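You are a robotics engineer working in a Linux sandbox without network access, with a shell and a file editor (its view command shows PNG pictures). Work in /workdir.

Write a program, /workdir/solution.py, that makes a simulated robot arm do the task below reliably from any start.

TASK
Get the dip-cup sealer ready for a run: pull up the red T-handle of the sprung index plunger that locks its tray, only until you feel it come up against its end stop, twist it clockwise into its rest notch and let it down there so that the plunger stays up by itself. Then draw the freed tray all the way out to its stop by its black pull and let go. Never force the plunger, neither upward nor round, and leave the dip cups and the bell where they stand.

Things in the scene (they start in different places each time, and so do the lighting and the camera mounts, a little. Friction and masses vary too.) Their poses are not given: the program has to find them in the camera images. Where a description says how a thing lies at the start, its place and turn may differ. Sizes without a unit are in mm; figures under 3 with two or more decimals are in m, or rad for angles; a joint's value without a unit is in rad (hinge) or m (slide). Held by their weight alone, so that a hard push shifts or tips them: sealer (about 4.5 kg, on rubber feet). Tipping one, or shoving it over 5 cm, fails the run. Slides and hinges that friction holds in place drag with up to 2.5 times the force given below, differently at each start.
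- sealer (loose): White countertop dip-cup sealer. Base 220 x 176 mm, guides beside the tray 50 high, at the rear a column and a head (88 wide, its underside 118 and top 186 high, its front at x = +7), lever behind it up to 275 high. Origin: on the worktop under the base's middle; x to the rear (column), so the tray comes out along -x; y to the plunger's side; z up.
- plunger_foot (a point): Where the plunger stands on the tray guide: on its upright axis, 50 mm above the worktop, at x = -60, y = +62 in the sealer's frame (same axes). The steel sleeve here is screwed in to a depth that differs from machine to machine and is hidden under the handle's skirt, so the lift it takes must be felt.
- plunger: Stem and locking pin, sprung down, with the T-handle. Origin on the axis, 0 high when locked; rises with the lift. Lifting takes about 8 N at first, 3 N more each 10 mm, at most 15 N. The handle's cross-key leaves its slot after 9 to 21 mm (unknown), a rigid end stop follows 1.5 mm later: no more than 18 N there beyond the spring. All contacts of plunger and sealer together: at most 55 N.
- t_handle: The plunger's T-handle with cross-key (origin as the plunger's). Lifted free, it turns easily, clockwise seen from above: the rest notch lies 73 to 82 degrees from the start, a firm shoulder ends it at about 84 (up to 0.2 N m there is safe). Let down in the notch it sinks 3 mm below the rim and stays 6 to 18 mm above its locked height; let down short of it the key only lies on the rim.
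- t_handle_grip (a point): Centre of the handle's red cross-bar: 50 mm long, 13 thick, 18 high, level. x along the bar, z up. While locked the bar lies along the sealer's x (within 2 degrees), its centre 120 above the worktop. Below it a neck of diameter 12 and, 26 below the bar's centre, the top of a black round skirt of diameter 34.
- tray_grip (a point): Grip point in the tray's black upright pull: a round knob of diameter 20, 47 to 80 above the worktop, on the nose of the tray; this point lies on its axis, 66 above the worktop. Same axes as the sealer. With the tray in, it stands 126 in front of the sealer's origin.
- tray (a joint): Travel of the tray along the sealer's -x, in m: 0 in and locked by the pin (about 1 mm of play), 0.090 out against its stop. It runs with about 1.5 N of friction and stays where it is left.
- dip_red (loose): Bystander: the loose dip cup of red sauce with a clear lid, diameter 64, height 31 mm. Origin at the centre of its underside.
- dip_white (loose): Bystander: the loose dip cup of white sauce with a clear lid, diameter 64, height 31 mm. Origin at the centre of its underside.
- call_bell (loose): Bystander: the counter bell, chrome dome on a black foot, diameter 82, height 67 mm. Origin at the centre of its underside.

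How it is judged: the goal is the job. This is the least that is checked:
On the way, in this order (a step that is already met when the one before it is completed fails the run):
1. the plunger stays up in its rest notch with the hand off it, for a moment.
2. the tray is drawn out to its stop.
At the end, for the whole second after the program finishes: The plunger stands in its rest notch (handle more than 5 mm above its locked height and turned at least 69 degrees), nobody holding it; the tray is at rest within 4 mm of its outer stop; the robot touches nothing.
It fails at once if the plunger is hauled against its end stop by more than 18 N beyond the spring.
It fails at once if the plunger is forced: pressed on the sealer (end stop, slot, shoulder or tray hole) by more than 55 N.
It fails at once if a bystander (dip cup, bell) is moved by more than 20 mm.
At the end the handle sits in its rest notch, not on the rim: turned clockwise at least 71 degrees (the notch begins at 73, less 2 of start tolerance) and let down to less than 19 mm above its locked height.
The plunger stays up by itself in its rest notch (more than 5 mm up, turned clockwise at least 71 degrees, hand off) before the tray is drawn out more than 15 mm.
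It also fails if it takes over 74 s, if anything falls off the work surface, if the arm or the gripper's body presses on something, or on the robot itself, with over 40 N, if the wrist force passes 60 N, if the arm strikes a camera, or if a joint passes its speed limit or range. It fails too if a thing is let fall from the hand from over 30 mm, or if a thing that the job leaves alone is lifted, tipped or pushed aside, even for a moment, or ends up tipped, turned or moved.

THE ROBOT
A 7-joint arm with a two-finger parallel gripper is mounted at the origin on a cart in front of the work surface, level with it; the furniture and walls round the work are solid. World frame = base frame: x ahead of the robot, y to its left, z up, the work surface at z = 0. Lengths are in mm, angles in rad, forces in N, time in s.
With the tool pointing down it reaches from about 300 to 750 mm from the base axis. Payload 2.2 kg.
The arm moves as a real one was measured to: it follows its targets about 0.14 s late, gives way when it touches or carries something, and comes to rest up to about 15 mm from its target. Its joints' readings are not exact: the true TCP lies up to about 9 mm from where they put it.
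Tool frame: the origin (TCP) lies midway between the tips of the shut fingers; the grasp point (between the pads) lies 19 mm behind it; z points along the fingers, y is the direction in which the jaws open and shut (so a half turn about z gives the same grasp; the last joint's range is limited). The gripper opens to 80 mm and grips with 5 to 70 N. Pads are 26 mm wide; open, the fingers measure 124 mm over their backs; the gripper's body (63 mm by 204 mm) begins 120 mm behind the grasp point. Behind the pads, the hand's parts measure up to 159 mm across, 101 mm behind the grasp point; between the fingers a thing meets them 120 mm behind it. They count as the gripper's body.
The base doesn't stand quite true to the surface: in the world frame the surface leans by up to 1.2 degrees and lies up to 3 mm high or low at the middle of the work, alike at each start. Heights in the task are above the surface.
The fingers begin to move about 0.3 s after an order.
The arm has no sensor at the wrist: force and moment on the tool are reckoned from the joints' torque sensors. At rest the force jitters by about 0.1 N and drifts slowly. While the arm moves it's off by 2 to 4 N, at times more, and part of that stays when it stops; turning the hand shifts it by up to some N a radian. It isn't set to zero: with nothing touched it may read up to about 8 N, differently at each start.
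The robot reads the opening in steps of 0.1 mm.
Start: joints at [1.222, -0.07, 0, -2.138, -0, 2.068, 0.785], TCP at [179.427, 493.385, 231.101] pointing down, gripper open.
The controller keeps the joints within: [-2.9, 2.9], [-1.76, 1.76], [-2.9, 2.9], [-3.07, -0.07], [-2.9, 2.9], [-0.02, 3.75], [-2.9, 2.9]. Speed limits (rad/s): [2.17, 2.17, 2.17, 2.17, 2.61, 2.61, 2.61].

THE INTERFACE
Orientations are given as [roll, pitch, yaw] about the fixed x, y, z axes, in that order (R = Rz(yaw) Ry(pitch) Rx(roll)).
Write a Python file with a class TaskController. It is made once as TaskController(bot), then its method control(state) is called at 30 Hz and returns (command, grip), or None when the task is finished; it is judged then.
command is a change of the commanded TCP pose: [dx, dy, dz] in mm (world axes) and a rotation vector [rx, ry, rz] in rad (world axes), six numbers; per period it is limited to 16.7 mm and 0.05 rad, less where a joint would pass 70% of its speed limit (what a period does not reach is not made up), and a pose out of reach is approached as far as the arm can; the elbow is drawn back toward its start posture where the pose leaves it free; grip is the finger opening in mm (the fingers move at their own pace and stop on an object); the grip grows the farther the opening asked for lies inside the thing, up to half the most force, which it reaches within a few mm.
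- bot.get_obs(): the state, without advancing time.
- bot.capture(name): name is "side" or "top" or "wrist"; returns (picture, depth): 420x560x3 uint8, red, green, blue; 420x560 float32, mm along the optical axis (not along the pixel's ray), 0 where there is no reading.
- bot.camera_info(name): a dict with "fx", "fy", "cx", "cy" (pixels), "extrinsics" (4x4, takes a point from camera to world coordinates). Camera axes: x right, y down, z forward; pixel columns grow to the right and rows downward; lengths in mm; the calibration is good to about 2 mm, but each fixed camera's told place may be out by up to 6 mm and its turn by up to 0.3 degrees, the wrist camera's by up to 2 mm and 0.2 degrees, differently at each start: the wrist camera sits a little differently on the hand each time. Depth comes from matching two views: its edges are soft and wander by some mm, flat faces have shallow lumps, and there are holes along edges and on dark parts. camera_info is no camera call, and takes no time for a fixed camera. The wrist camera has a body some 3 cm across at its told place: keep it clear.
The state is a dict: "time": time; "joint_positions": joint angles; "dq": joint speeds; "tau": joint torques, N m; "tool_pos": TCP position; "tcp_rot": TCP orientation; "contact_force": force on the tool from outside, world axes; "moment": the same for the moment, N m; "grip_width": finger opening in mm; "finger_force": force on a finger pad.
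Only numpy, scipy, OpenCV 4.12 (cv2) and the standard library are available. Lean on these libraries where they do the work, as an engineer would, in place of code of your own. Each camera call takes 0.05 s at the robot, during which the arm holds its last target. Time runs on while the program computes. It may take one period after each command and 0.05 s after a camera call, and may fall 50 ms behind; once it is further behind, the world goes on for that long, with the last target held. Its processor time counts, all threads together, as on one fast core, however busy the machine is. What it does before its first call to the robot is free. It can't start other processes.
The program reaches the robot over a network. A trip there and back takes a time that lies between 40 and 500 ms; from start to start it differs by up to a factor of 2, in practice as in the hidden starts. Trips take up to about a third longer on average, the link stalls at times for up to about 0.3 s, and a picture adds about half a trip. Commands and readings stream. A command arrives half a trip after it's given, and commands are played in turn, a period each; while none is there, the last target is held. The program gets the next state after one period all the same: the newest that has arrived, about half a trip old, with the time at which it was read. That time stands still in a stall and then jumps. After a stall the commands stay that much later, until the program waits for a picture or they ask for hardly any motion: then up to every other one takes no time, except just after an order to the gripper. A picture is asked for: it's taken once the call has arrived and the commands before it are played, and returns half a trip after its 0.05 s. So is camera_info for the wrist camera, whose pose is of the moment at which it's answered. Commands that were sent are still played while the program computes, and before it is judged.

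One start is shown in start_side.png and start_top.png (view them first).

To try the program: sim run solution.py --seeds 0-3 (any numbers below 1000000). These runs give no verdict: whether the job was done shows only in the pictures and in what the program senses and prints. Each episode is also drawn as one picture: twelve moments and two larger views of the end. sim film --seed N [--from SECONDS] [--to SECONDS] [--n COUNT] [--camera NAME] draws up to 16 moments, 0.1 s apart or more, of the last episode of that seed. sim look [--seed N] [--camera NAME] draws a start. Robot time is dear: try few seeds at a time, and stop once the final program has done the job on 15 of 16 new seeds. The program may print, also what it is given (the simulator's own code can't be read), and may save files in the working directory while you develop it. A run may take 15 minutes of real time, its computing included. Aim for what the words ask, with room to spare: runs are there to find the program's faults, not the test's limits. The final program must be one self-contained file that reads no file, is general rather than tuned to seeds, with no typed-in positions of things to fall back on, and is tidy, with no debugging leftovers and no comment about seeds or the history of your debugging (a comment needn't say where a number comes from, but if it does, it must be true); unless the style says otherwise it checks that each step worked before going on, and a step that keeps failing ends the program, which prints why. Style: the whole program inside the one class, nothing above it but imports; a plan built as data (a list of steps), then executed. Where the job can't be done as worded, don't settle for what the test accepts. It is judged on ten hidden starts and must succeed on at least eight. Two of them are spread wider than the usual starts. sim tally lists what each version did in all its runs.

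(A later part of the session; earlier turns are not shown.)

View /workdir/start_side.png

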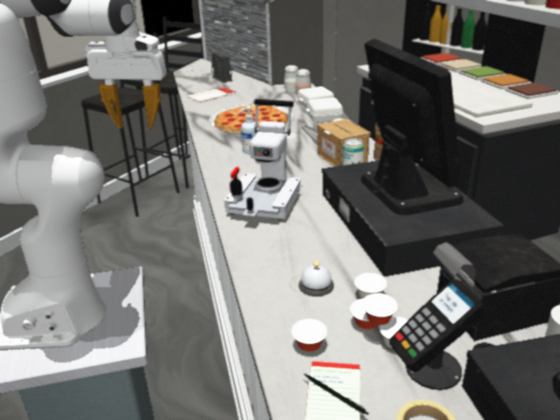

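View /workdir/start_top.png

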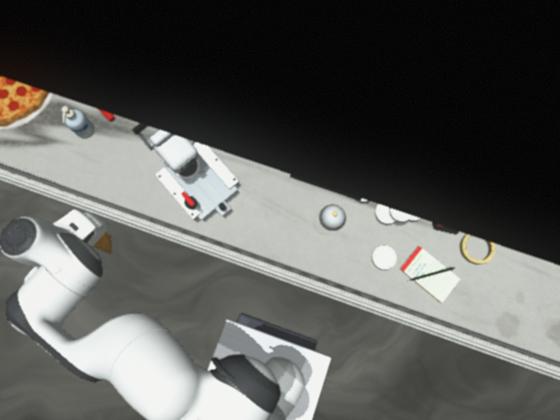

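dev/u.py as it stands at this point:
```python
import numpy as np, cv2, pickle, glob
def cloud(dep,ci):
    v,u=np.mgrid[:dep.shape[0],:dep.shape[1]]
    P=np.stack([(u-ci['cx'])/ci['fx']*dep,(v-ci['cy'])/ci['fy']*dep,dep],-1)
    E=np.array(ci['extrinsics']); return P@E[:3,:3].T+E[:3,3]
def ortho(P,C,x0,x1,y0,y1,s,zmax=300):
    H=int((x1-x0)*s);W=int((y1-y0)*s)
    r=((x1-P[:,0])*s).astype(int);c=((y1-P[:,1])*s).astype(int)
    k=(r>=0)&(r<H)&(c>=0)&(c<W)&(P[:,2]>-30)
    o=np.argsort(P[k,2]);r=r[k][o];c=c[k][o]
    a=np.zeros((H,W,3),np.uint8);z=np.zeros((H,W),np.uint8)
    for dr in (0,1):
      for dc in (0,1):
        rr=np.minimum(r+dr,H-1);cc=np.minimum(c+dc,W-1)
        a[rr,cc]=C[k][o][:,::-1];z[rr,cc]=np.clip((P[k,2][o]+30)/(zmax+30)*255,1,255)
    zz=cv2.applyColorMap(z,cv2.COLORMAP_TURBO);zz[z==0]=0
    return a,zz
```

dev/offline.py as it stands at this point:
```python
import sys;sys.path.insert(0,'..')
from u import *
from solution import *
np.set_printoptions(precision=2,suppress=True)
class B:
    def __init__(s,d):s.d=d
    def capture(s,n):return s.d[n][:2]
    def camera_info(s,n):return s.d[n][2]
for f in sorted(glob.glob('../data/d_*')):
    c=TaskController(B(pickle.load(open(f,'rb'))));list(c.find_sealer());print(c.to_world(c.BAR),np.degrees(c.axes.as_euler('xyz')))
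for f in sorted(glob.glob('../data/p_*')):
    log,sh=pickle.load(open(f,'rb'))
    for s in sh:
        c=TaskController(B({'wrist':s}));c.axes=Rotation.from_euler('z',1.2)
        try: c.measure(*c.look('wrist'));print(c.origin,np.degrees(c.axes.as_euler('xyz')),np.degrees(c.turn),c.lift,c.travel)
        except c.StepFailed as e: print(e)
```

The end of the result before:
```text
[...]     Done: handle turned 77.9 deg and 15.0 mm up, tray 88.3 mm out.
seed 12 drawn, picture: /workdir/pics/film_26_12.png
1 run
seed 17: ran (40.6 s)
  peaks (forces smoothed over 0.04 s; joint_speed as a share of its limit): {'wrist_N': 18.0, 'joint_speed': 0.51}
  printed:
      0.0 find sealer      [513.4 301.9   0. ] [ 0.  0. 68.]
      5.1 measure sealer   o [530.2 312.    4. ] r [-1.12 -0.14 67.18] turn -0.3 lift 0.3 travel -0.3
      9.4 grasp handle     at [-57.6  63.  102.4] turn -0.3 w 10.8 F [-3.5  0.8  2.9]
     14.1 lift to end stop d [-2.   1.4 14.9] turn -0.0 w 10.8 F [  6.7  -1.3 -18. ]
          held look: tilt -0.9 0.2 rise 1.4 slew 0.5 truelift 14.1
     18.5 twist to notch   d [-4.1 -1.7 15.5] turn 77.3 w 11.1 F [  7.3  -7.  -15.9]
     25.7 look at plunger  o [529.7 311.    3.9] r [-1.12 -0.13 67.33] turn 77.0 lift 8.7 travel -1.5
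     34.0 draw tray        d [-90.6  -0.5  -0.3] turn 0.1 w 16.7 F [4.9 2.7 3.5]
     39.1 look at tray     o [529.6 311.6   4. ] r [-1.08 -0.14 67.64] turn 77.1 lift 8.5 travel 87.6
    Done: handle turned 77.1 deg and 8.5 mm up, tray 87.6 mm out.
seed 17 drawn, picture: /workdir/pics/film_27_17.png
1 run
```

```bash
cd /workdir; cat solution.py; awk 'length>101' solution.py
```

```text
from collections import deque

import cv2
import numpy as np
from scipy.spatial.transform import Rotation


class TaskController:
    """Parks the sealer's index plunger in its rest notch, then draws the tray out.

    Units are mm, rad, N and s. A step of the plan that moves the arm is a generator
    of one command per period. A step raises StepFailed if its own check fails.
    """

    DT = 1 / 30
    TRIES = 3
    LAST_RETRY_TIME = 56.0

    # The sealer, in its own frame.
    BAR = np.array([-60.0, 62.0, 120.0])
    BAR_HALF_HEIGHT = 9.0
    BAR_THICKNESS = 13.0
    KNOB = np.array([-126.0, 0.0, 66.0])
    KNOB_TOP = 80.0
    KNOB_DIAMETER = 20.0
    GUIDE_TOP = 50.0
    STROKE = 90.0
    LIFTED = 4.5            # between the locked height and the lowest rest notch
    NOTCH = np.radians([73.0, 82.0])

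    # Where the TCP goes, in the sealer's frame. From VIEW the wrist camera looks
    # straight down on the handle and sees the whole path of the pull.
    VIEW = np.array([-129.0, 42.0, 200.0])
    TRANSIT_HEIGHT = 330.0
    BAR_GRASP_DEPTH = 17.0
    KNOB_GRASP_DEPTH = 14.0
    OPENING = 48.0

    # A straight pull on the handle rocks the sealer backward. The pull therefore leans
    # forward (mm of offset per N of spring force, capped short of dragging the sealer),
    # and the hand pitches forward so that the pads press the sealer's front down.
    LEAN = np.array([-1.25, 0.6, 0.0])
    LEAN_FORCE_CAP = 12.5
    PITCH = np.radians(-4.0)
    RISE_PER_ROCK = 1.2     # what rocking adds to the handle's height, per mm it moves back

    STALL = 4.0             # command beyond a standstill that counts as feeling a stop
    JAM_TORQUE = 2.5        # N m; the estimate is too noisy to feel the shoulder with

    class StepFailed(Exception):
        pass

    def __init__(self, bot):
        self.bot = bot
        self.state = None
        self.forces = deque(maxlen=6)
        self.fresh = True                 # False while the link stalls
        self.cmd_pos = self.cmd_rot = None
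        self.grip = 80.0
        self.origin = self.axes = None    # the sealer's frame
        self.turn = self.lift = self.travel = 0.0
        self.tare = np.zeros(3)
        self.held = None                  # "handle" or "pull" while the fingers are on it
        self.grasp_pos = None

        # (name, action, step to go back to if it fails)
        self.plan = [
            ("find sealer", self.find_sealer, "find sealer"),
            ("go to sealer", self.go_to_sealer, "go to sealer"),
            ("measure sealer", self.measure_sealer, "measure sealer"),
            ("grasp handle", self.grasp_handle, "measure sealer"),
            ("lift to end stop", self.lift_to_stop, "measure sealer"),
            ("twist to notch", self.twist_to_notch, "measure sealer"),
            ("let handle down", self.let_go, "measure sealer"),
            ("look at plunger", self.survey, "look at plunger"),
            ("check plunger", self.check_plunger, "grasp handle"),
            ("grasp pull", self.grasp_pull, "look at plunger"),
            ("draw tray", self.draw_tray, "look at plunger"),
            ("let pull go", self.let_go, "look at plunger"),
            ("look at tray", self.survey, "look at tray"),
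            ("check tray", self.check_tray, "check plunger"),
        ]
        self.runner = self.execute()

    # ------------------------------------------------------------------ execution

    def control(self, state):
        self.fresh = self.state is None or state["time"] > self.state["time"]
        self.state = state
        if self.fresh:
            self.forces.append(np.array(state["contact_force"]))
        if self.cmd_pos is None:
            self.cmd_pos, self.cmd_rot = self.pos, self.rot
        command = next(self.runner, None)
        return None if command is None else (command, self.grip)

    def execute(self):
        names = [name for name, _, _ in self.plan]
        failures = dict.fromkeys(names, 0)
        index = 0
        while index < len(self.plan):
            name, action, fallback = self.plan[index]
            try:
                yield from action() or ()
                index += 1
            except self.StepFailed as why:
                failures[name] += 1
                print(f"Step '{name}' failed: {why}")
                if self.held:
                    yield from self.let_go()
                if failures[name] >= self.TRIES or self.state["time"] > self.LAST_RETRY_TIME:
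                    print(f"Giving up at step '{name}': {why}")
                    return
                index = names.index(fallback)
        print(f"Done: handle turned {np.degrees(self.turn):.1f} deg and {self.lift:.1f} mm up, "
              f"tray {self.travel:.1f} mm out.")

    def require(self, condition, why):
        if not condition:
            raise self.StepFailed(why)

    # ---------------------------------------------------------------------- steps

    def find_sealer(self):
        """Rough place and heading from the fixed cameras: a red thing at the bar's
        height that has the sealer's base and head beside it."""
        yield from self.wait(0.1)
        spots, clouds = [], []
        for camera in ("top", "side"):
            picture, points, eye, rays = self.look(camera)
            clouds.append(points[(points[..., 2] > 25) & (points[..., 2] < 195)])
            for blob in self.red_blobs(picture, 12):
                if np.mean(abs(points[blob][:, 2] - self.BAR[2]) < 35) > 0.2:
                    spot = self.on_level(eye, rays[blob], self.BAR[2]).mean(axis=0)
                    if 250 < np.hypot(*spot[:2]) < 800:
                        spots.append(spot)
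        self.require(spots, "no red handle in sight")
        cloud = np.vstack(clouds)
        cloud = cloud[np.hypot(*cloud[:, :2].T) < 1100]
        cloud = np.unique(np.round(cloud / 10), axis=0) * 10
        fits = []
        for spot in spots:
            near = cloud[np.linalg.norm(cloud - spot, axis=1) < 280] - spot
            for yaw in np.radians(np.arange(0, 360, 4)):
                axes = Rotation.from_euler("z", yaw)
                x, y, z = (axes.apply(near, inverse=True) + self.BAR).T
                base = np.sum((abs(x) < 110) & (abs(y) < 88) & (z < 65))
                head = np.sum((x > 0) & (x < 110) & (abs(y) < 46) & (z > 118))
                fits.append((np.sqrt(base * head), spot - axes.apply(self.BAR), axes))
        score, self.origin, self.axes = max(fits, key=lambda fit: fit[0])
        self.require(score > 40, "no sealer beside any red thing")

    def go_to_sealer(self):
        """Over the top of the sealer's lever to above the viewing place."""
        yield from self.glide(np.r_[self.cmd_pos[:2], self.TRANSIT_HEIGHT], self.cmd_rot, 200)
        above = self.to_world(np.r_[self.VIEW[:2], self.TRANSIT_HEIGHT])
        yield from self.glide(above, self.hand_rot(), 250)
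        yield from self.settle(above, self.hand_rot(), 30, 0.1, gain=0)

    def measure_sealer(self):
        """Measure from the viewing place; look again if the view was too oblique."""
        for _ in range(self.TRIES):
            yield from self.survey()
            if np.linalg.norm((self.to_sealer(self.pos) - self.VIEW)[:2]) < 22:
                return
        raise self.StepFailed("the measurements of the sealer do not agree")

    def grasp_handle(self):
        place = self.BAR + [0, 0, self.lift - self.BAR_GRASP_DEPTH]
        yield from self.grasp("handle", place, self.turn, self.BAR_THICKNESS)

    def lift_to_stop(self):
        """Pull up slowly until the handle stands still although the pull grows."""
        up = self.axes.apply([0, 0, 1])
        rot = self.hand_rot(self.hand_turn(), self.PITCH)
        start = self.to_sealer(self.bar_in_hand())
        foremost = start[0]

        def felt_lift():
            nonlocal foremost
            x, _, z = self.to_sealer(self.bar_in_hand())
            foremost = min(foremost, x)
            return self.lift + z - start[2] - self.RISE_PER_ROCK * (x - foremost)

        def target(lift, asked):
            lean = self.LEAN * min(self.spring(lift) + 0.5, self.LEAN_FORCE_CAP)
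            return self.grasp_pos + self.axes.apply(lean) + asked * up

        asked, trace = 14.0, []
        next_look, seen = 0.0, -np.inf
        yield from self.glide(target(self.lift, asked), rot, 22)
        while True:
            lift = felt_lift()
            excess = self.resistance(up) - self.spring(lift)
            trace.append((asked, lift))
            free_of_slot = lift > max(9.5, self.lift + 1)
            if free_of_slot and excess > -2 and self.stalled(trace):
                yield from self.wait(0.45)
                if felt_lift() - lift < 0.8:
                    return
            elif free_of_slot and (excess > 5.5 or lift > 24.5) and asked > next_look:
                # The whole sealer may be coming up with the handle, which hides the stop.
                yield from self.wait(0.3)
                before, seen = seen, self.height_over_tray()
                if seen - before < 0.7:
                    return
                next_look = asked + 2.5
            self.require(excess < 12, f"the plunger jams {lift:.1f} mm up")
            self.require(lift < 36 and asked < 75, "no end stop was felt")
            asked += (12 if lift < 5 else 6) * self.DT
            yield self.drive(target(lift, asked), rot)

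    def twist_to_notch(self):
        """Turn to the middle of the notch, which keeps the key clear of the shoulder."""
        goal = self.NOTCH.mean()

        def turn_to(turn, seconds):
            start = self.hand_turn(self.cmd_rot)
            for share in self.ease(seconds):
                self.require(abs(self.state["moment"][2]) < self.JAM_TORQUE,
                             "the handle will not turn")
                yield self.drive(self.cmd_pos,
                                 self.hand_rot(start + (turn - start) * share, self.PITCH))
            yield from self.wait(0.45)

        yield from turn_to(goal - np.radians(5), 2.4)
        self.follow_heading()
        yield from self.wait(self.DT)
        for _ in range(self.TRIES):
            yield from turn_to(self.hand_turn(self.cmd_rot) + goal - self.hand_turn(), 0.5)
            if abs(goal - self.hand_turn()) < np.radians(1.2):
                return
        raise self.StepFailed(f"the twist ends at {np.degrees(self.hand_turn()):.0f} deg")

    def check_plunger(self):
        margin = np.radians(1)
        self.require(self.NOTCH[0] - margin < self.turn < self.NOTCH[1] + margin,
                     f"the handle is turned {np.degrees(self.turn):.0f} deg")
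        self.require(self.LIFTED < self.lift < 20.5, f"the handle stands {self.lift:.1f} mm up")

    def grasp_pull(self):
        place = self.KNOB - [self.travel, 0, self.KNOB_GRASP_DEPTH]
        yield from self.grasp("pull", place, 0.0, self.KNOB_DIAMETER)

    def draw_tray(self):
        """Draw briskly, then creep until the stop is felt."""
        out = self.axes.apply([-1, 0, 0])
        asked, speed, trace = self.travel, 0.0, []
        while True:
            travel = self.travel + (self.pos - self.grasp_pos) @ out
            trace.append((asked, travel))
            if travel > self.STROKE - 5:
                if self.stalled(trace) or travel > self.STROKE + 4:
                    return
            else:
                self.require(self.resistance(out) < 13, f"the tray jams {travel:.0f} mm out")
            self.require(asked < self.STROKE + 40, "no stop was felt")
            speed = min(speed + 3, np.clip(3 * (self.STROKE + 6 - asked), 8, 45))
            asked += speed * self.DT
            yield self.drive(self.cmd_pos + out * speed * self.DT, self.cmd_rot)

    def check_tray(self):
        self.check_plunger()
        self.require(self.travel > self.STROKE - 3.5, f"the tray is {self.travel:.0f} mm out")

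    # ------------------------------------------------------------------- handling

    def grasp(self, thing, place, turn, width):
        """Come down on a place in the sealer's frame and shut the fingers there."""
        goal, rot = self.to_world(place), self.hand_rot(turn)
        above = self.to_world(np.r_[place[:2], max(place[2] + 55, 150)])
        self.grip = self.OPENING
        yield from self.glide(above, rot, 110)
        yield from self.settle(above, rot, 12, 0.05, gain=0)
        self.held = thing
        self.tare = self.force()
        yield from self.glide(self.cmd_pos + goal - above, self.cmd_rot, 70, guard=15)
        yield from self.wait(0.4)
        yield from self.settle(goal, rot, np.array([1.5, 1.5, 2.5]), 0.012)
        self.require(np.linalg.norm(self.pos - goal) < 6, f"the hand cannot get to the {thing}")
        yield from self.wait(0.2)
        self.tare = self.force()
        self.grip = 0.0
        for _ in range(self.periods(2.5)):
            if self.state["finger_force"] > 20:
                break
            yield from self.wait(self.DT)
        yield from self.wait(0.2)
        self.require(self.state["finger_force"] > 20 and abs(self.state["grip_width"] - width) < 4,
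                     f"the fingers missed the {thing}")
        self.grasp_pos = self.pos

    def let_go(self):
        """Take the load off what is held, open the fingers and rise clear."""
        # The handle is set down; the pull is left drawn just against its stop.
        rest = self.axes.apply([0, 0, -6] if self.held == "handle" else [-4, 0, 0])
        rot = self.hand_rot(self.hand_turn()) if self.held == "handle" else self.cmd_rot
        yield from self.glide(self.pos + rest, rot, 22)
        for _ in range(self.TRIES):
            yield from self.wait(0.35)
            if np.linalg.norm(self.pos + rest - self.cmd_pos) < 3:
                break
            yield from self.glide(self.pos + rest, rot, 18)
        self.grip = self.OPENING
        for _ in range(self.periods(2.5)):
            if self.state["grip_width"] > self.OPENING - 8:
                break
            yield from self.wait(self.DT)
        self.held = None
        clear = self.to_world(np.r_[self.to_sealer(self.pos)[:2], self.VIEW[2] - 15])
        yield from self.glide(clear, self.cmd_rot, 110)

    # --------------------------------------------------------------------- motion

    def drive(self, pos, rot):
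        """The command that takes the commanded pose to the given one."""
        command = np.r_[pos - self.cmd_pos, (rot * self.cmd_rot.inv()).as_rotvec()]
        self.cmd_pos, self.cmd_rot = pos, rot
        return command

    def periods(self, seconds):
        return max(1, round(seconds / self.DT))

    def ease(self, seconds):
        u = np.linspace(0, 1, self.periods(seconds) + 1)[1:]
        return u * u * (3 - 2 * u)

    def wait(self, seconds):
        for _ in range(self.periods(seconds)):
            yield np.zeros(6)

    def glide(self, pos, rot, speed, guard=np.inf):
        """Move the commanded pose in a straight line; fail on a force above guard."""
        pos0, rot0 = self.cmd_pos, self.cmd_rot
        swing = (rot * rot0.inv()).as_rotvec()
        seconds = max(np.linalg.norm(pos - pos0) / speed, np.linalg.norm(swing) / 0.85, 0.25)
        for share in self.ease(seconds):
            self.require(np.linalg.norm(self.force() - self.tare) < guard, "the hand hit something")
            yield self.drive(pos0 + (pos - pos0) * share, Rotation.from_rotvec(swing * share) * rot0)

    def settle(self, pos, rot, pos_tolerance, rot_tolerance, gain=1.8, timeout=3.5):
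        """Wait for the hand to arrive, integrating away what joint friction leaves."""
        for _ in range(self.periods(timeout)):
            miss, twist = pos - self.pos, (rot * self.rot.inv()).as_rotvec()
            if np.all(abs(miss) < pos_tolerance) and np.all(abs(twist) < rot_tolerance):
                return
            step = gain * self.DT * self.fresh
            yield self.drive(self.cmd_pos + step * np.clip(miss, -6, 6),
                             Rotation.from_rotvec(step * twist) * self.cmd_rot)

    # --------------------------------------------------------------- pose and feel

    @property
    def pos(self):
        return np.array(self.state["tool_pos"], float)

    @property
    def rot(self):
        return Rotation.from_euler("xyz", self.state["tcp_rot"])

    def to_world(self, point):
        return self.origin + self.axes.apply(point)

    def to_sealer(self, point):
        return self.axes.apply(point - self.origin, inverse=True)

    def hand_rot(self, turn=0.0, pitch=0.0):
        """Fingers down, jaws across a bar that is turned clockwise from the sealer's x."""
        return self.axes * Rotation.from_euler("xzy", [np.pi, -turn, pitch])

    def hand_turn(self, rot=None):
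        """The turn of a bar that lies between the jaws."""
        x, y, _ = (self.axes.inv() * (self.rot if rot is None else rot)).apply([0, -1, 0])
        return np.arctan2(x, y)

    def bar_in_hand(self):
        return self.pos + self.rot.apply([0, 0, -self.BAR_GRASP_DEPTH])

    def force(self):
        return np.mean(self.forces, axis=0)

    def resistance(self, direction):
        """Force that opposes the hand along a direction, since the last tare."""
        return (self.tare - self.force()) @ direction

    @staticmethod
    def spring(lift):
        return min(8 + 0.3 * lift, 15)

    def stalled(self, trace):
        """Whether the command has run on while the hand stood; trace holds (asked, reached)."""
        asked, reached = np.array(trace).T
        return asked[-1] - asked[np.argmax(reached > reached[-1] - 0.7)] > self.STALL

    # --------------------------------------------------------------------- vision

    def look(self, camera):
        """Picture, world point per pixel (NaN without depth), eye and pixel rays."""
        picture, depth = self.bot.capture(camera)
        info = self.bot.camera_info(camera)
        pose = np.asarray(info["extrinsics"])
        v, u = np.indices(depth.shape)
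        rays = np.dstack([(u - info["cx"]) / info["fx"], (v - info["cy"]) / info["fy"],
                          np.ones(depth.shape)]) @ pose[:3, :3].T
        points = pose[:3, 3] + rays * np.where(depth > 0, depth, np.nan)[..., None]
        return picture, points, pose[:3, 3], rays

    @staticmethod
    def on_level(eye, rays, height):
        return eye + rays * (height - eye[2]) / rays[..., 2:]

    @staticmethod
    def red_blobs(picture, least_area):
        hue, saturation, value = cv2.split(cv2.cvtColor(picture, cv2.COLOR_RGB2HSV))
        red = ((hue < 8) | (hue > 170)) & (saturation > 100) & (value > 40)
        count, labels, stats, _ = cv2.connectedComponentsWithStats(red.astype(np.uint8))
        return [labels == i for i in range(1, count) if stats[i, cv2.CC_STAT_AREA] >= least_area]

    def survey(self):
        """From the viewing place, measure the sealer's frame, the handle and the tray."""
        self.grip = 80.0
        yield from self.glide(self.to_world(self.VIEW), self.hand_rot(), 130)
        yield from self.wait(0.8)
        self.measure(*self.look("wrist"))
        yield from self.wait(self.DT)

    def follow_heading(self):
        """Measure the sealer's heading anew: the pull on the handle may have slewed it."""
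        picture, _, eye, rays = self.look("wrist")
        rays = rays @ self.axes.as_matrix()
        bar = self.to_world(self.BAR)
        yaw = self.fit_heading(picture, self.to_sealer(eye), rays, self.BAR)
        self.axes = self.axes * Rotation.from_euler("z", yaw)
        self.origin = bar - self.axes.apply(self.BAR)

    def height_over_tray(self):
        """Height of the wrist camera over the tray's plane at the plunger, as it now lies."""
        _, points, eye, _ = self.look("wrist")
        points = self.to_sealer(points.reshape(-1, 3)) - [*self.BAR[:2], 0]
        x, y, z = points.T
        tray = (abs(x) < 32) & (abs(y + self.BAR[1]) < 40) & (abs(z - self.GUIDE_TOP) < 18)
        return self.to_sealer(eye)[2] - self.fit_plane(points[tray], "tray")[1]

    def measure(self, picture, points, eye, rays):
        # Work in a frame that lies on the worktop and is headed as the sealer was thought to be.
        normal, height = self.fit_plane(points[abs(points[..., 2]) < 20][::7], "worktop")
        level = Rotation.align_vectors([normal], [self.axes.apply([0, 0, 1])])[0] * self.axes
        zero, matrix = np.array([0, 0, height]), level.as_matrix()
        points, eye, rays = (points - zero) @ matrix, (eye - zero) @ matrix, rays @ matrix

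        bar, bar_yaw = self.fit_bar(picture, points, eye, rays)
        locked = bar[2] - self.BAR[2] < self.LIFTED
        expected = (bar_yaw + np.pi / 2) % np.pi - np.pi / 2 if locked else 0.0
        yaw = self.fit_heading(picture, eye, rays, bar, expected)
        heading = Rotation.from_euler("z", yaw)
        origin = np.r_[(bar - heading.apply(self.BAR))[:2], 0]

        x, y, z = np.moveaxis((points - origin) @ heading.as_matrix(), -1, 0)
        knob = ((abs(z - self.KNOB_TOP) < 4) & (abs(y) < 16)
                & (x < self.KNOB[0] + 16) & (x > self.KNOB[0] - self.STROKE - 16))
        self.require(knob.sum() > 30, "the tray's pull is not in sight")

        self.origin, self.axes = zero + level.apply(origin), level * heading
        self.turn = (yaw - bar_yaw + np.pi / 4) % np.pi - np.pi / 4
        self.lift = bar[2] - self.BAR[2]
        self.travel = self.KNOB[0] - np.percentile(x[knob], [5, 95]).mean()

    def fit_plane(self, points, what):
        """Normal of a nearly level face and its height at x = y = 0."""
        self.require(len(points) > 500, f"the {what} is not in sight")
        design = np.c_[points[:, :2], np.ones(len(points))]
        plane = np.array([0, 0, np.median(points[:, 2])])
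        for band in (6, 3, 1.5):
            flat = abs(design @ plane - points[:, 2]) < band
            plane = np.linalg.lstsq(design[flat], points[flat, 2], rcond=None)[0]
        normal = np.r_[-plane[:2], 1]
        return normal / np.linalg.norm(normal), plane[2]

    def fit_bar(self, picture, points, eye, rays):
        """Centre and direction of the red bar: height from depth, the rest from its outline."""
        for blob in self.red_blobs(picture, 400):
            core = cv2.erode(blob.astype(np.uint8), np.ones((7, 7), np.uint8)) > 0
            heights = points[core][:, 2]
            heights = heights[abs(heights - self.BAR[2] - 20) < 30]
            if len(heights) < 30:
                continue
            middle = np.percentile(heights, 80) - self.BAR_HALF_HEIGHT
            outline = self.on_level(eye, rays[blob], middle)[:, :2]
            _, principal = np.linalg.eigh(np.cov(outline.T))
            thickness, length = np.ptp(outline @ principal, axis=0)
            if 44 < length < 60 and 9 < thickness < 22:
                return np.r_[outline.mean(axis=0), middle], np.arctan2(*principal[::-1, 1])
        raise self.StepFailed("the red handle is not in the wrist camera's sight")

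    def fit_heading(self, picture, eye, rays, bar, expected=0.0):
        """The heading near the expected one that the straight edges of the base agree on."""
        lines = cv2.createLineSegmentDetector().detect(cv2.cvtColor(picture, cv2.COLOR_RGB2GRAY))[0]
        self.require(lines is not None, "no edges in sight")
        pixels = lines.reshape(-1, 2, 2)
        ends = cv2.remap(rays.astype(np.float32), pixels, None, cv2.INTER_LINEAR,
                         borderMode=cv2.BORDER_REPLICATE)
        ends = (self.on_level(eye, ends, self.GUIDE_TOP) - bar + self.BAR)[..., :2]
        span = ends[:, 1] - ends[:, 0]
        length = np.linalg.norm(span, axis=1)
        angle = (np.arctan2(span[:, 1], span[:, 0]) + np.pi / 4) % (np.pi / 2) - np.pi / 4
        on_base = np.all(abs(ends - [-40, 0]) < [85, 105], axis=(1, 2)) & (length > 12)
        on_base &= abs(angle - expected) < np.radians(10)
        self.require(on_base.any(), "the sealer's edges are not in sight")
        angle, length = angle[on_base], length[on_base]
        agree = abs(angle[:, None] - angle) < np.radians(1)
        best = agree[np.argmax(agree @ length)]
        self.require(length[best].sum() > 80, "the sealer's edges are not in sight")
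        return np.average(angle[best], weights=length[best] ** 2)
```

```bash
cd /workdir; python3 - <<'E'
s=open('solution.py').read()
def rep(a,b):
    global s
    assert s.count(a)==1,(a,s.count(a)); s=s.replace(a,b)
rep('''                if self.stalled(trace) or travel > self.STROKE + 4:
''','''                taut = asked > self.STROKE + 10
                if (taut and self.stalled(trace)) or travel > self.STROKE + 4:
''')
rep('''while the fingers are on it''','''while the hand is down at it''')
rep("capped short of dragging the sealer","capped to limit sliding of the sealer")
open('solution.py','w').write(s)
E
cat > dev/offline.py <<'E'
import sys;sys.path.insert(0,'..')
from u import *
src=open('../solution.py').read().replace('self.require(score > 40','print("score",score,len(spots),end=" ");self.require(score > 40');exec(src)
np.set_printoptions(precision=1,suppress=True)
class B:
    def __init__(s,d,hide):s.d=d;s.hide=hide
    def capture(s,n):return tuple(a*0 if n==s.hide else a for a in s.d[n][:2])
    def camera_info(s,n):return s.d[n][2]
for f in sorted(glob.glob('../data/d_*')):
  for hide in (None,'top','side'):
    c=TaskController(B(pickle.load(open(f,'rb')),hide))
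    try: list(c.find_sealer());print(hide,c.to_world(c.BAR),np.degrees(c.axes.as_euler('xyz')))
    except c.StepFailed as e: print(hide,e)
E
cd dev; python3 offline.py
```

```text
score 474.1729642229721 3 None [457.2 272.3 120. ] [ 0.  0. 64.]
score 373.64421579893354 2 top [454.6 280.5 120. ] [ 0.  0. 56.]
score 199.83993594874875 1 side [457.2 272.3 120. ] [ 0.  0. 64.]
score 492.79204539034515 3 None [422.5 297.2 120. ] [ 0.  0. 84.]
score 331.849363416596 2 top [422.5 297.2 120. ] [ 0.  0. 84.]
score 295.69917145639755 1 side [415.1 315.9 120. ] [ 0.  0. 84.]
score 532.7813810560575 2 None [404.8 152.  120. ] [ 0.  0. 72.]
score 328.19506394825623 1 top [407.2 144.4 120. ] [ 0.  0. 76.]
score 233.22735688593653 1 side [404.8 152.  120. ] [ 0.  0. 72.]
score 427.94625830821326 2 None [469.9 257.3 120. ] [ 0.  0. 64.]
score 379.25980541048636 1 top [469.9 257.3 120. ] [ 0.  0. 64.]
score 32.984845004941285 1 side no sealer beside any red thing
```

```bash
cd /workdir; sim run solution.py --seeds 100-107
```

```text
seed 100: ran (45.21 s, 0.07 s of it while the program computed)
  peaks (forces smoothed over 0.04 s; joint_speed as a share of its limit): {'wrist_N': 21.87, 'joint_speed': 0.51}
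  printed:
    Done: handle turned 77.2 deg and 17.2 mm up, tray 87.8 mm out.
seed 101: ran (43.15 s, 0.05 s of it while the program computed)
  peaks (forces smoothed over 0.04 s; joint_speed as a share of its limit): {'wrist_N': 17.18, 'joint_speed': 0.5}
  printed:
    Done: handle turned 77.5 deg and 7.3 mm up, tray 87.6 mm out.
seed 102: ran (45.8 s)
  peaks (forces smoothed over 0.04 s; joint_speed as a share of its limit): {'wrist_N': 21.77, 'joint_speed': 0.5}
  printed:
    Done: handle turned 76.7 deg and 14.3 mm up, tray 88.6 mm out.
seed 103: ran (43.21 s, 0.05 s of it while the program computed)
  peaks (forces smoothed over 0.04 s; joint_speed as a share of its limit): {'wrist_N': 20.93, 'joint_speed': 0.52}
  printed:
    Done: handle turned 76.9 deg and 16.2 mm up, tray 88.5 mm out.
seed 104: ran (40.18 s)
  peaks (forces smoothed over 0.04 s; joint_speed as a share of its limit): {'wrist_N': 18.24, 'joint_speed': 0.52}
  printed:
    Done: handle turned 77.0 deg and 12.0 mm up, tray 88.7 mm out.
seed 105: ran (43.03 s, 0.07 s of it while the program computed)
  peaks (forces smoothed over 0.04 s; joint_speed as a share of its limit): {'wrist_N': 20.36, 'joint_speed': 0.52}
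  printed:
    Done: handle turned 77.1 deg and 11.0 mm up, tray 88.4 mm out.
seed 106: ran (46.04 s, 0.07 s of it while the program computed)
  peaks (forces smoothed over 0.04 s; joint_speed as a share of its limit): {'wrist_N': 21.6, 'joint_speed': 0.52}
  printed:
    Done: handle turned 77.0 deg and 17.5 mm up, tray 88.0 mm out.
seed 107: ran (41.63 s, 0.07 s of it while the program computed)
  peaks (forces smoothed over 0.04 s; joint_speed as a share of its limit): {'wrist_N': 19.52, 'joint_speed': 0.52}
  printed:
    Done: handle turned 77.0 deg and 12.1 mm up, tray 88.5 mm out.
seed 100 drawn, picture: /workdir/pics/film_35_100.png
seed 101 drawn, picture: /workdir/pics/film_35_101.png
seed 102 drawn, picture: /workdir/pics/film_35_102.png
seed 103 drawn, picture: /workdir/pics/film_35_103.png
seed 104 drawn, picture: /workdir/pics/film_35_104.png
seed 105 drawn, picture: /workdir/pics/film_35_105.png
seed 106 drawn, picture: /workdir/pics/film_35_106.png
seed 107 drawn, picture: /workdir/pics/film_35_107.png
8 run
```

```bash
cd /workdir; sim run solution.py --seeds 108-115; python3 - <<'E'
import cv2,glob,numpy as np
T=[]
for s in range(100,116):
    f=sorted(glob.glob(f'pics/film_*_{s}.png'))[-1];I=cv2.imread(f)
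    a=I[0:225,0:300];b=I[450:675,900:1200];w=cv2.resize(I[675:,:600],(300,225),interpolation=cv2.INTER_AREA)
    t=np.hstack([a[40:,70:250],b[40:,70:250],w[:185,60:260]]);cv2.putText(t,str(s),(4,16),0,.6,(0,255,255),2);T.append(t)
cv2.imwrite('m1.png',np.vstack([np.hstack(T[i:i+2]) for i in range(0,16,2)]))
E
sim film --seed 106 --from 13 --to 24 --n 12 --camera wrist; sim tally
```

View /workdir/m1.png

```text
seed 108: ran (41.51 s, 0.07 s of it while the program computed)
  peaks (forces smoothed over 0.04 s; joint_speed as a share of its limit): {'wrist_N': 17.75, 'joint_speed': 0.51}
  printed:
    Done: handle turned 77.3 deg and 9.2 mm up, tray 88.4 mm out.
seed 109: ran (39.04 s, 0.05 s of it while the program computed)
  peaks (forces smoothed over 0.04 s; joint_speed as a share of its limit): {'wrist_N': 19.6, 'joint_speed': 0.5}
  printed:
    Done: handle turned 77.6 deg and 7.6 mm up, tray 89.2 mm out.
seed 110: ran (40.31 s, 0.07 s of it while the program computed)
  peaks (forces smoothed over 0.04 s; joint_speed as a share of its limit): {'wrist_N': 17.98, 'joint_speed': 0.51}
  printed:
    Done: handle turned 76.9 deg and 8.4 mm up, tray 88.2 mm out.
seed 111: ran (41.02 s)
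  peaks (forces smoothed over 0.04 s; joint_speed as a share of its limit): {'wrist_N': 20.97, 'joint_speed': 0.5}
  printed:
    Done: handle turned 77.7 deg and 14.6 mm up, tray 88.0 mm out.
seed 112: ran (39.46 s)
  peaks (forces smoothed over 0.04 s; joint_speed as a share of its limit): {'wrist_N': 17.52, 'joint_speed': 0.51}
  printed:
    Done: handle turned 77.1 deg and 7.6 mm up, tray 89.7 mm out.
seed 113: ran (42.54 s, 0.05 s of it while the program computed)
  peaks (forces smoothed over 0.04 s; joint_speed as a share of its limit): {'wrist_N': 21.36, 'joint_speed': 0.51}
  printed:
    Done: handle turned 77.0 deg and 11.7 mm up, tray 87.8 mm out.
seed 114: ran (43.77 s)
  peaks (forces smoothed over 0.04 s; joint_speed as a share of its limit): {'wrist_N': 20.72, 'joint_speed': 0.52}
  printed:
    Done: handle turned 76.7 deg and 13.5 mm up, tray 88.4 mm out.
seed 115: ran (39.23 s, 0.11 s of it while the program computed)
  peaks (forces smoothed over 0.04 s; joint_speed as a share of its limit): {'wrist_N': 17.52, 'joint_speed': 0.51}
  printed:
    Done: handle turned 77.1 deg and 6.4 mm up, tray 88.3 mm out.
seed 108 drawn, picture: /workdir/pics/film_43_108.png
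seed 109 drawn, picture: /workdir/pics/film_43_109.png
seed 110 drawn, picture: /workdir/pics/film_43_110.png
seed 111 drawn, picture: /workdir/pics/film_43_111.png
seed 112 drawn, picture: /workdir/pics/film_43_112.png
seed 113 drawn, picture: /workdir/pics/film_43_113.png
seed 114 drawn, picture: /workdir/pics/film_43_114.png
seed 115 drawn, picture: /workdir/pics/film_43_115.png
8 run
picture: /workdir/pics/part_1_106.png
versions 1-1: 4 runs
version 2, dev/probe.py: 2 runs, on seeds 1-2; peak wrist force 1 N, highest fall 0 mm, largest shift of a thing to be left alone 0 mm
version 3, dev/logged.py: 1 runs, on seeds 1; peak wrist force 22 N, highest fall 0 mm, largest shift of a thing to be left alone 0 mm
version 4, dev/l2.py: 1 runs, on seeds 1; peak wrist force 20 N, highest fall 0 mm, largest shift of a thing to be left alone 0 mm
version 5, dev/l2.py: 1 runs, on seeds 3; peak wrist force 21 N, highest fall 0 mm, largest shift of a thing to be left alone 0 mm
version 6, dev/l2.py: 2 runs, on seeds 3-4; peak wrist force 23 N, highest fall 0 mm, largest shift of a thing to be left alone 0 mm
version 7, dev/l3.py: 1 runs, on seeds 3; peak wrist force 21 N, highest fall 0 mm, largest shift of a thing to be left alone 0 mm
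version 8, dev/l4.py: 1 runs, on seeds 3; peak wrist force 21 N, highest fall 0 mm, largest shift of a thing to be left alone 0 mm
version 9, dev/logged.py: 4 runs, on seeds 1-4; peak wrist force 19 N, highest fall 0 mm, largest shift of a thing to be left alone 0 mm
version 10, dev/logged.py: 8 runs, on seeds 10-17; peak wrist force 20 N, highest fall 0 mm, largest shift of a thing to be left alone 0 mm
version 11, dev/l5.py: 1 runs, on seeds 12; peak wrist force 24 N, highest fall 0 mm, largest shift of a thing to be left alone 0 mm
version 12, dev/logged.py: 1 runs, on seeds 17; peak wrist force 18 N, highest fall 0 mm, largest shift of a thing to be left alone 0 mm
version 13, solution.py as it stands: 16 runs, on seeds 100-115; peak wrist force 22 N, highest fall 0 mm, largest shift of a thing to be left alone 0 mm
```

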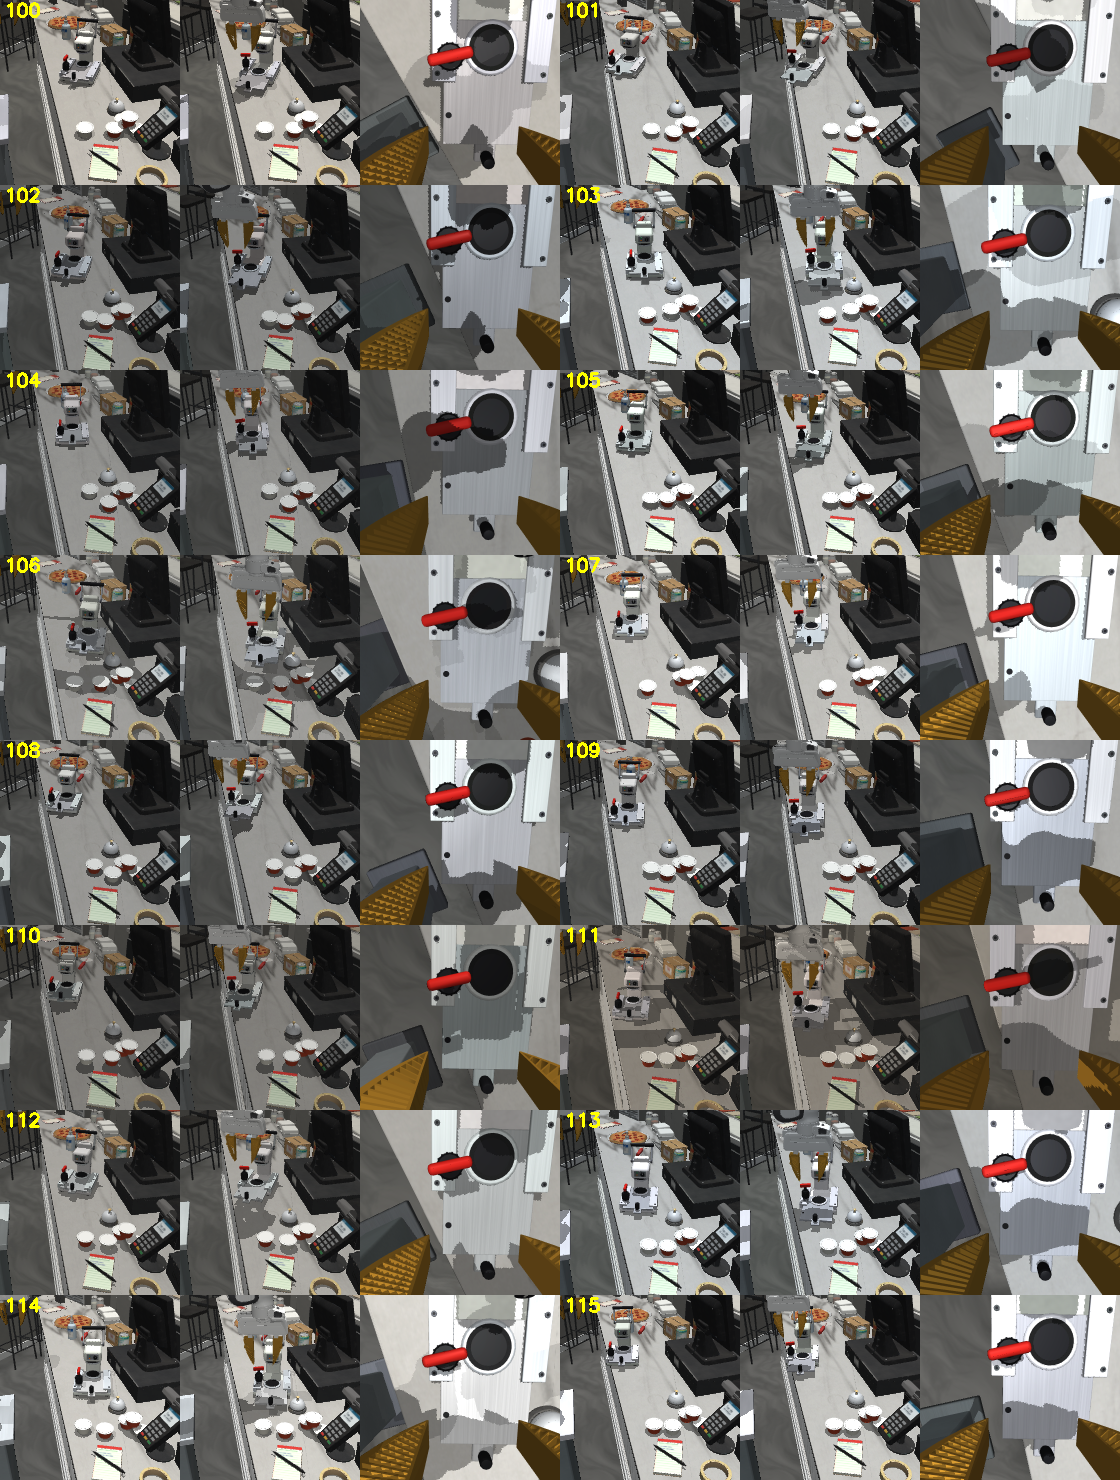

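View /workdir/pics/part_1_106.png

```bash
cd /workdir; rm -rf data m1.png m2.png __pycache__ dev/__pycache__; ls; grep -n "print\|open(" solution.py
```

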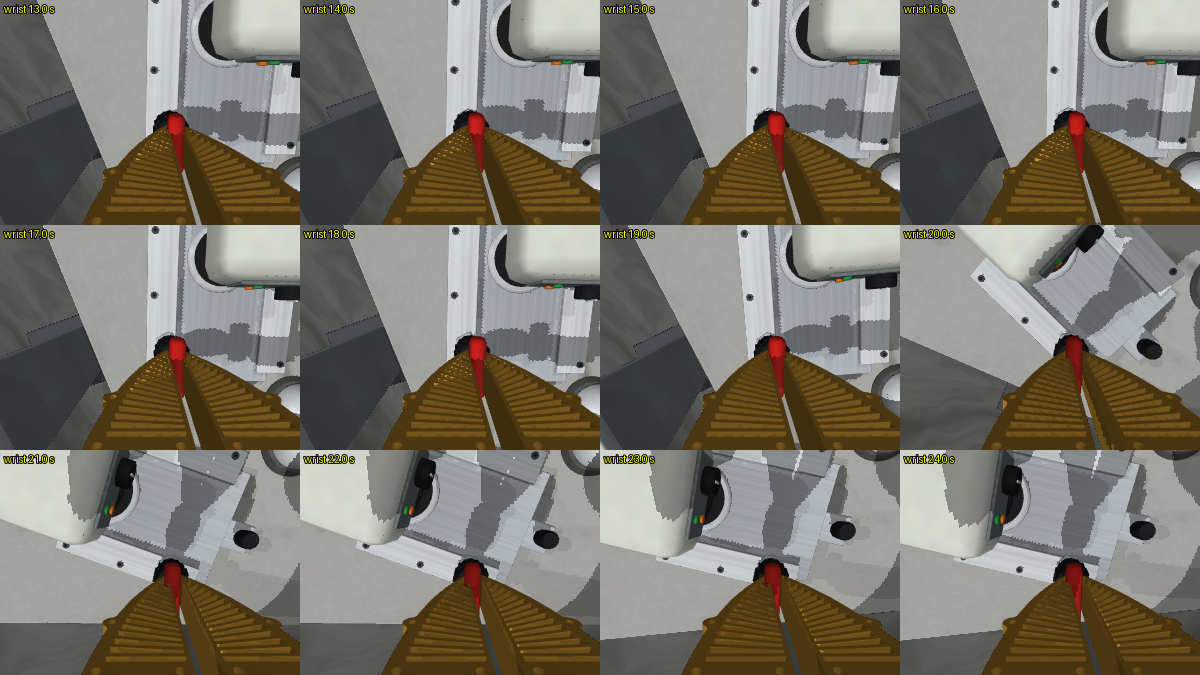

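```text
dev
pics
solution.py
start_side.png
start_top.png
108:                print(f"Step '{name}' failed: {why}")
112:                    print(f"Giving up at step '{name}': {why}")
115:        print(f"Done: handle turned {np.degrees(self.turn):.1f} deg and {self.lift:.1f} mm up, "
```

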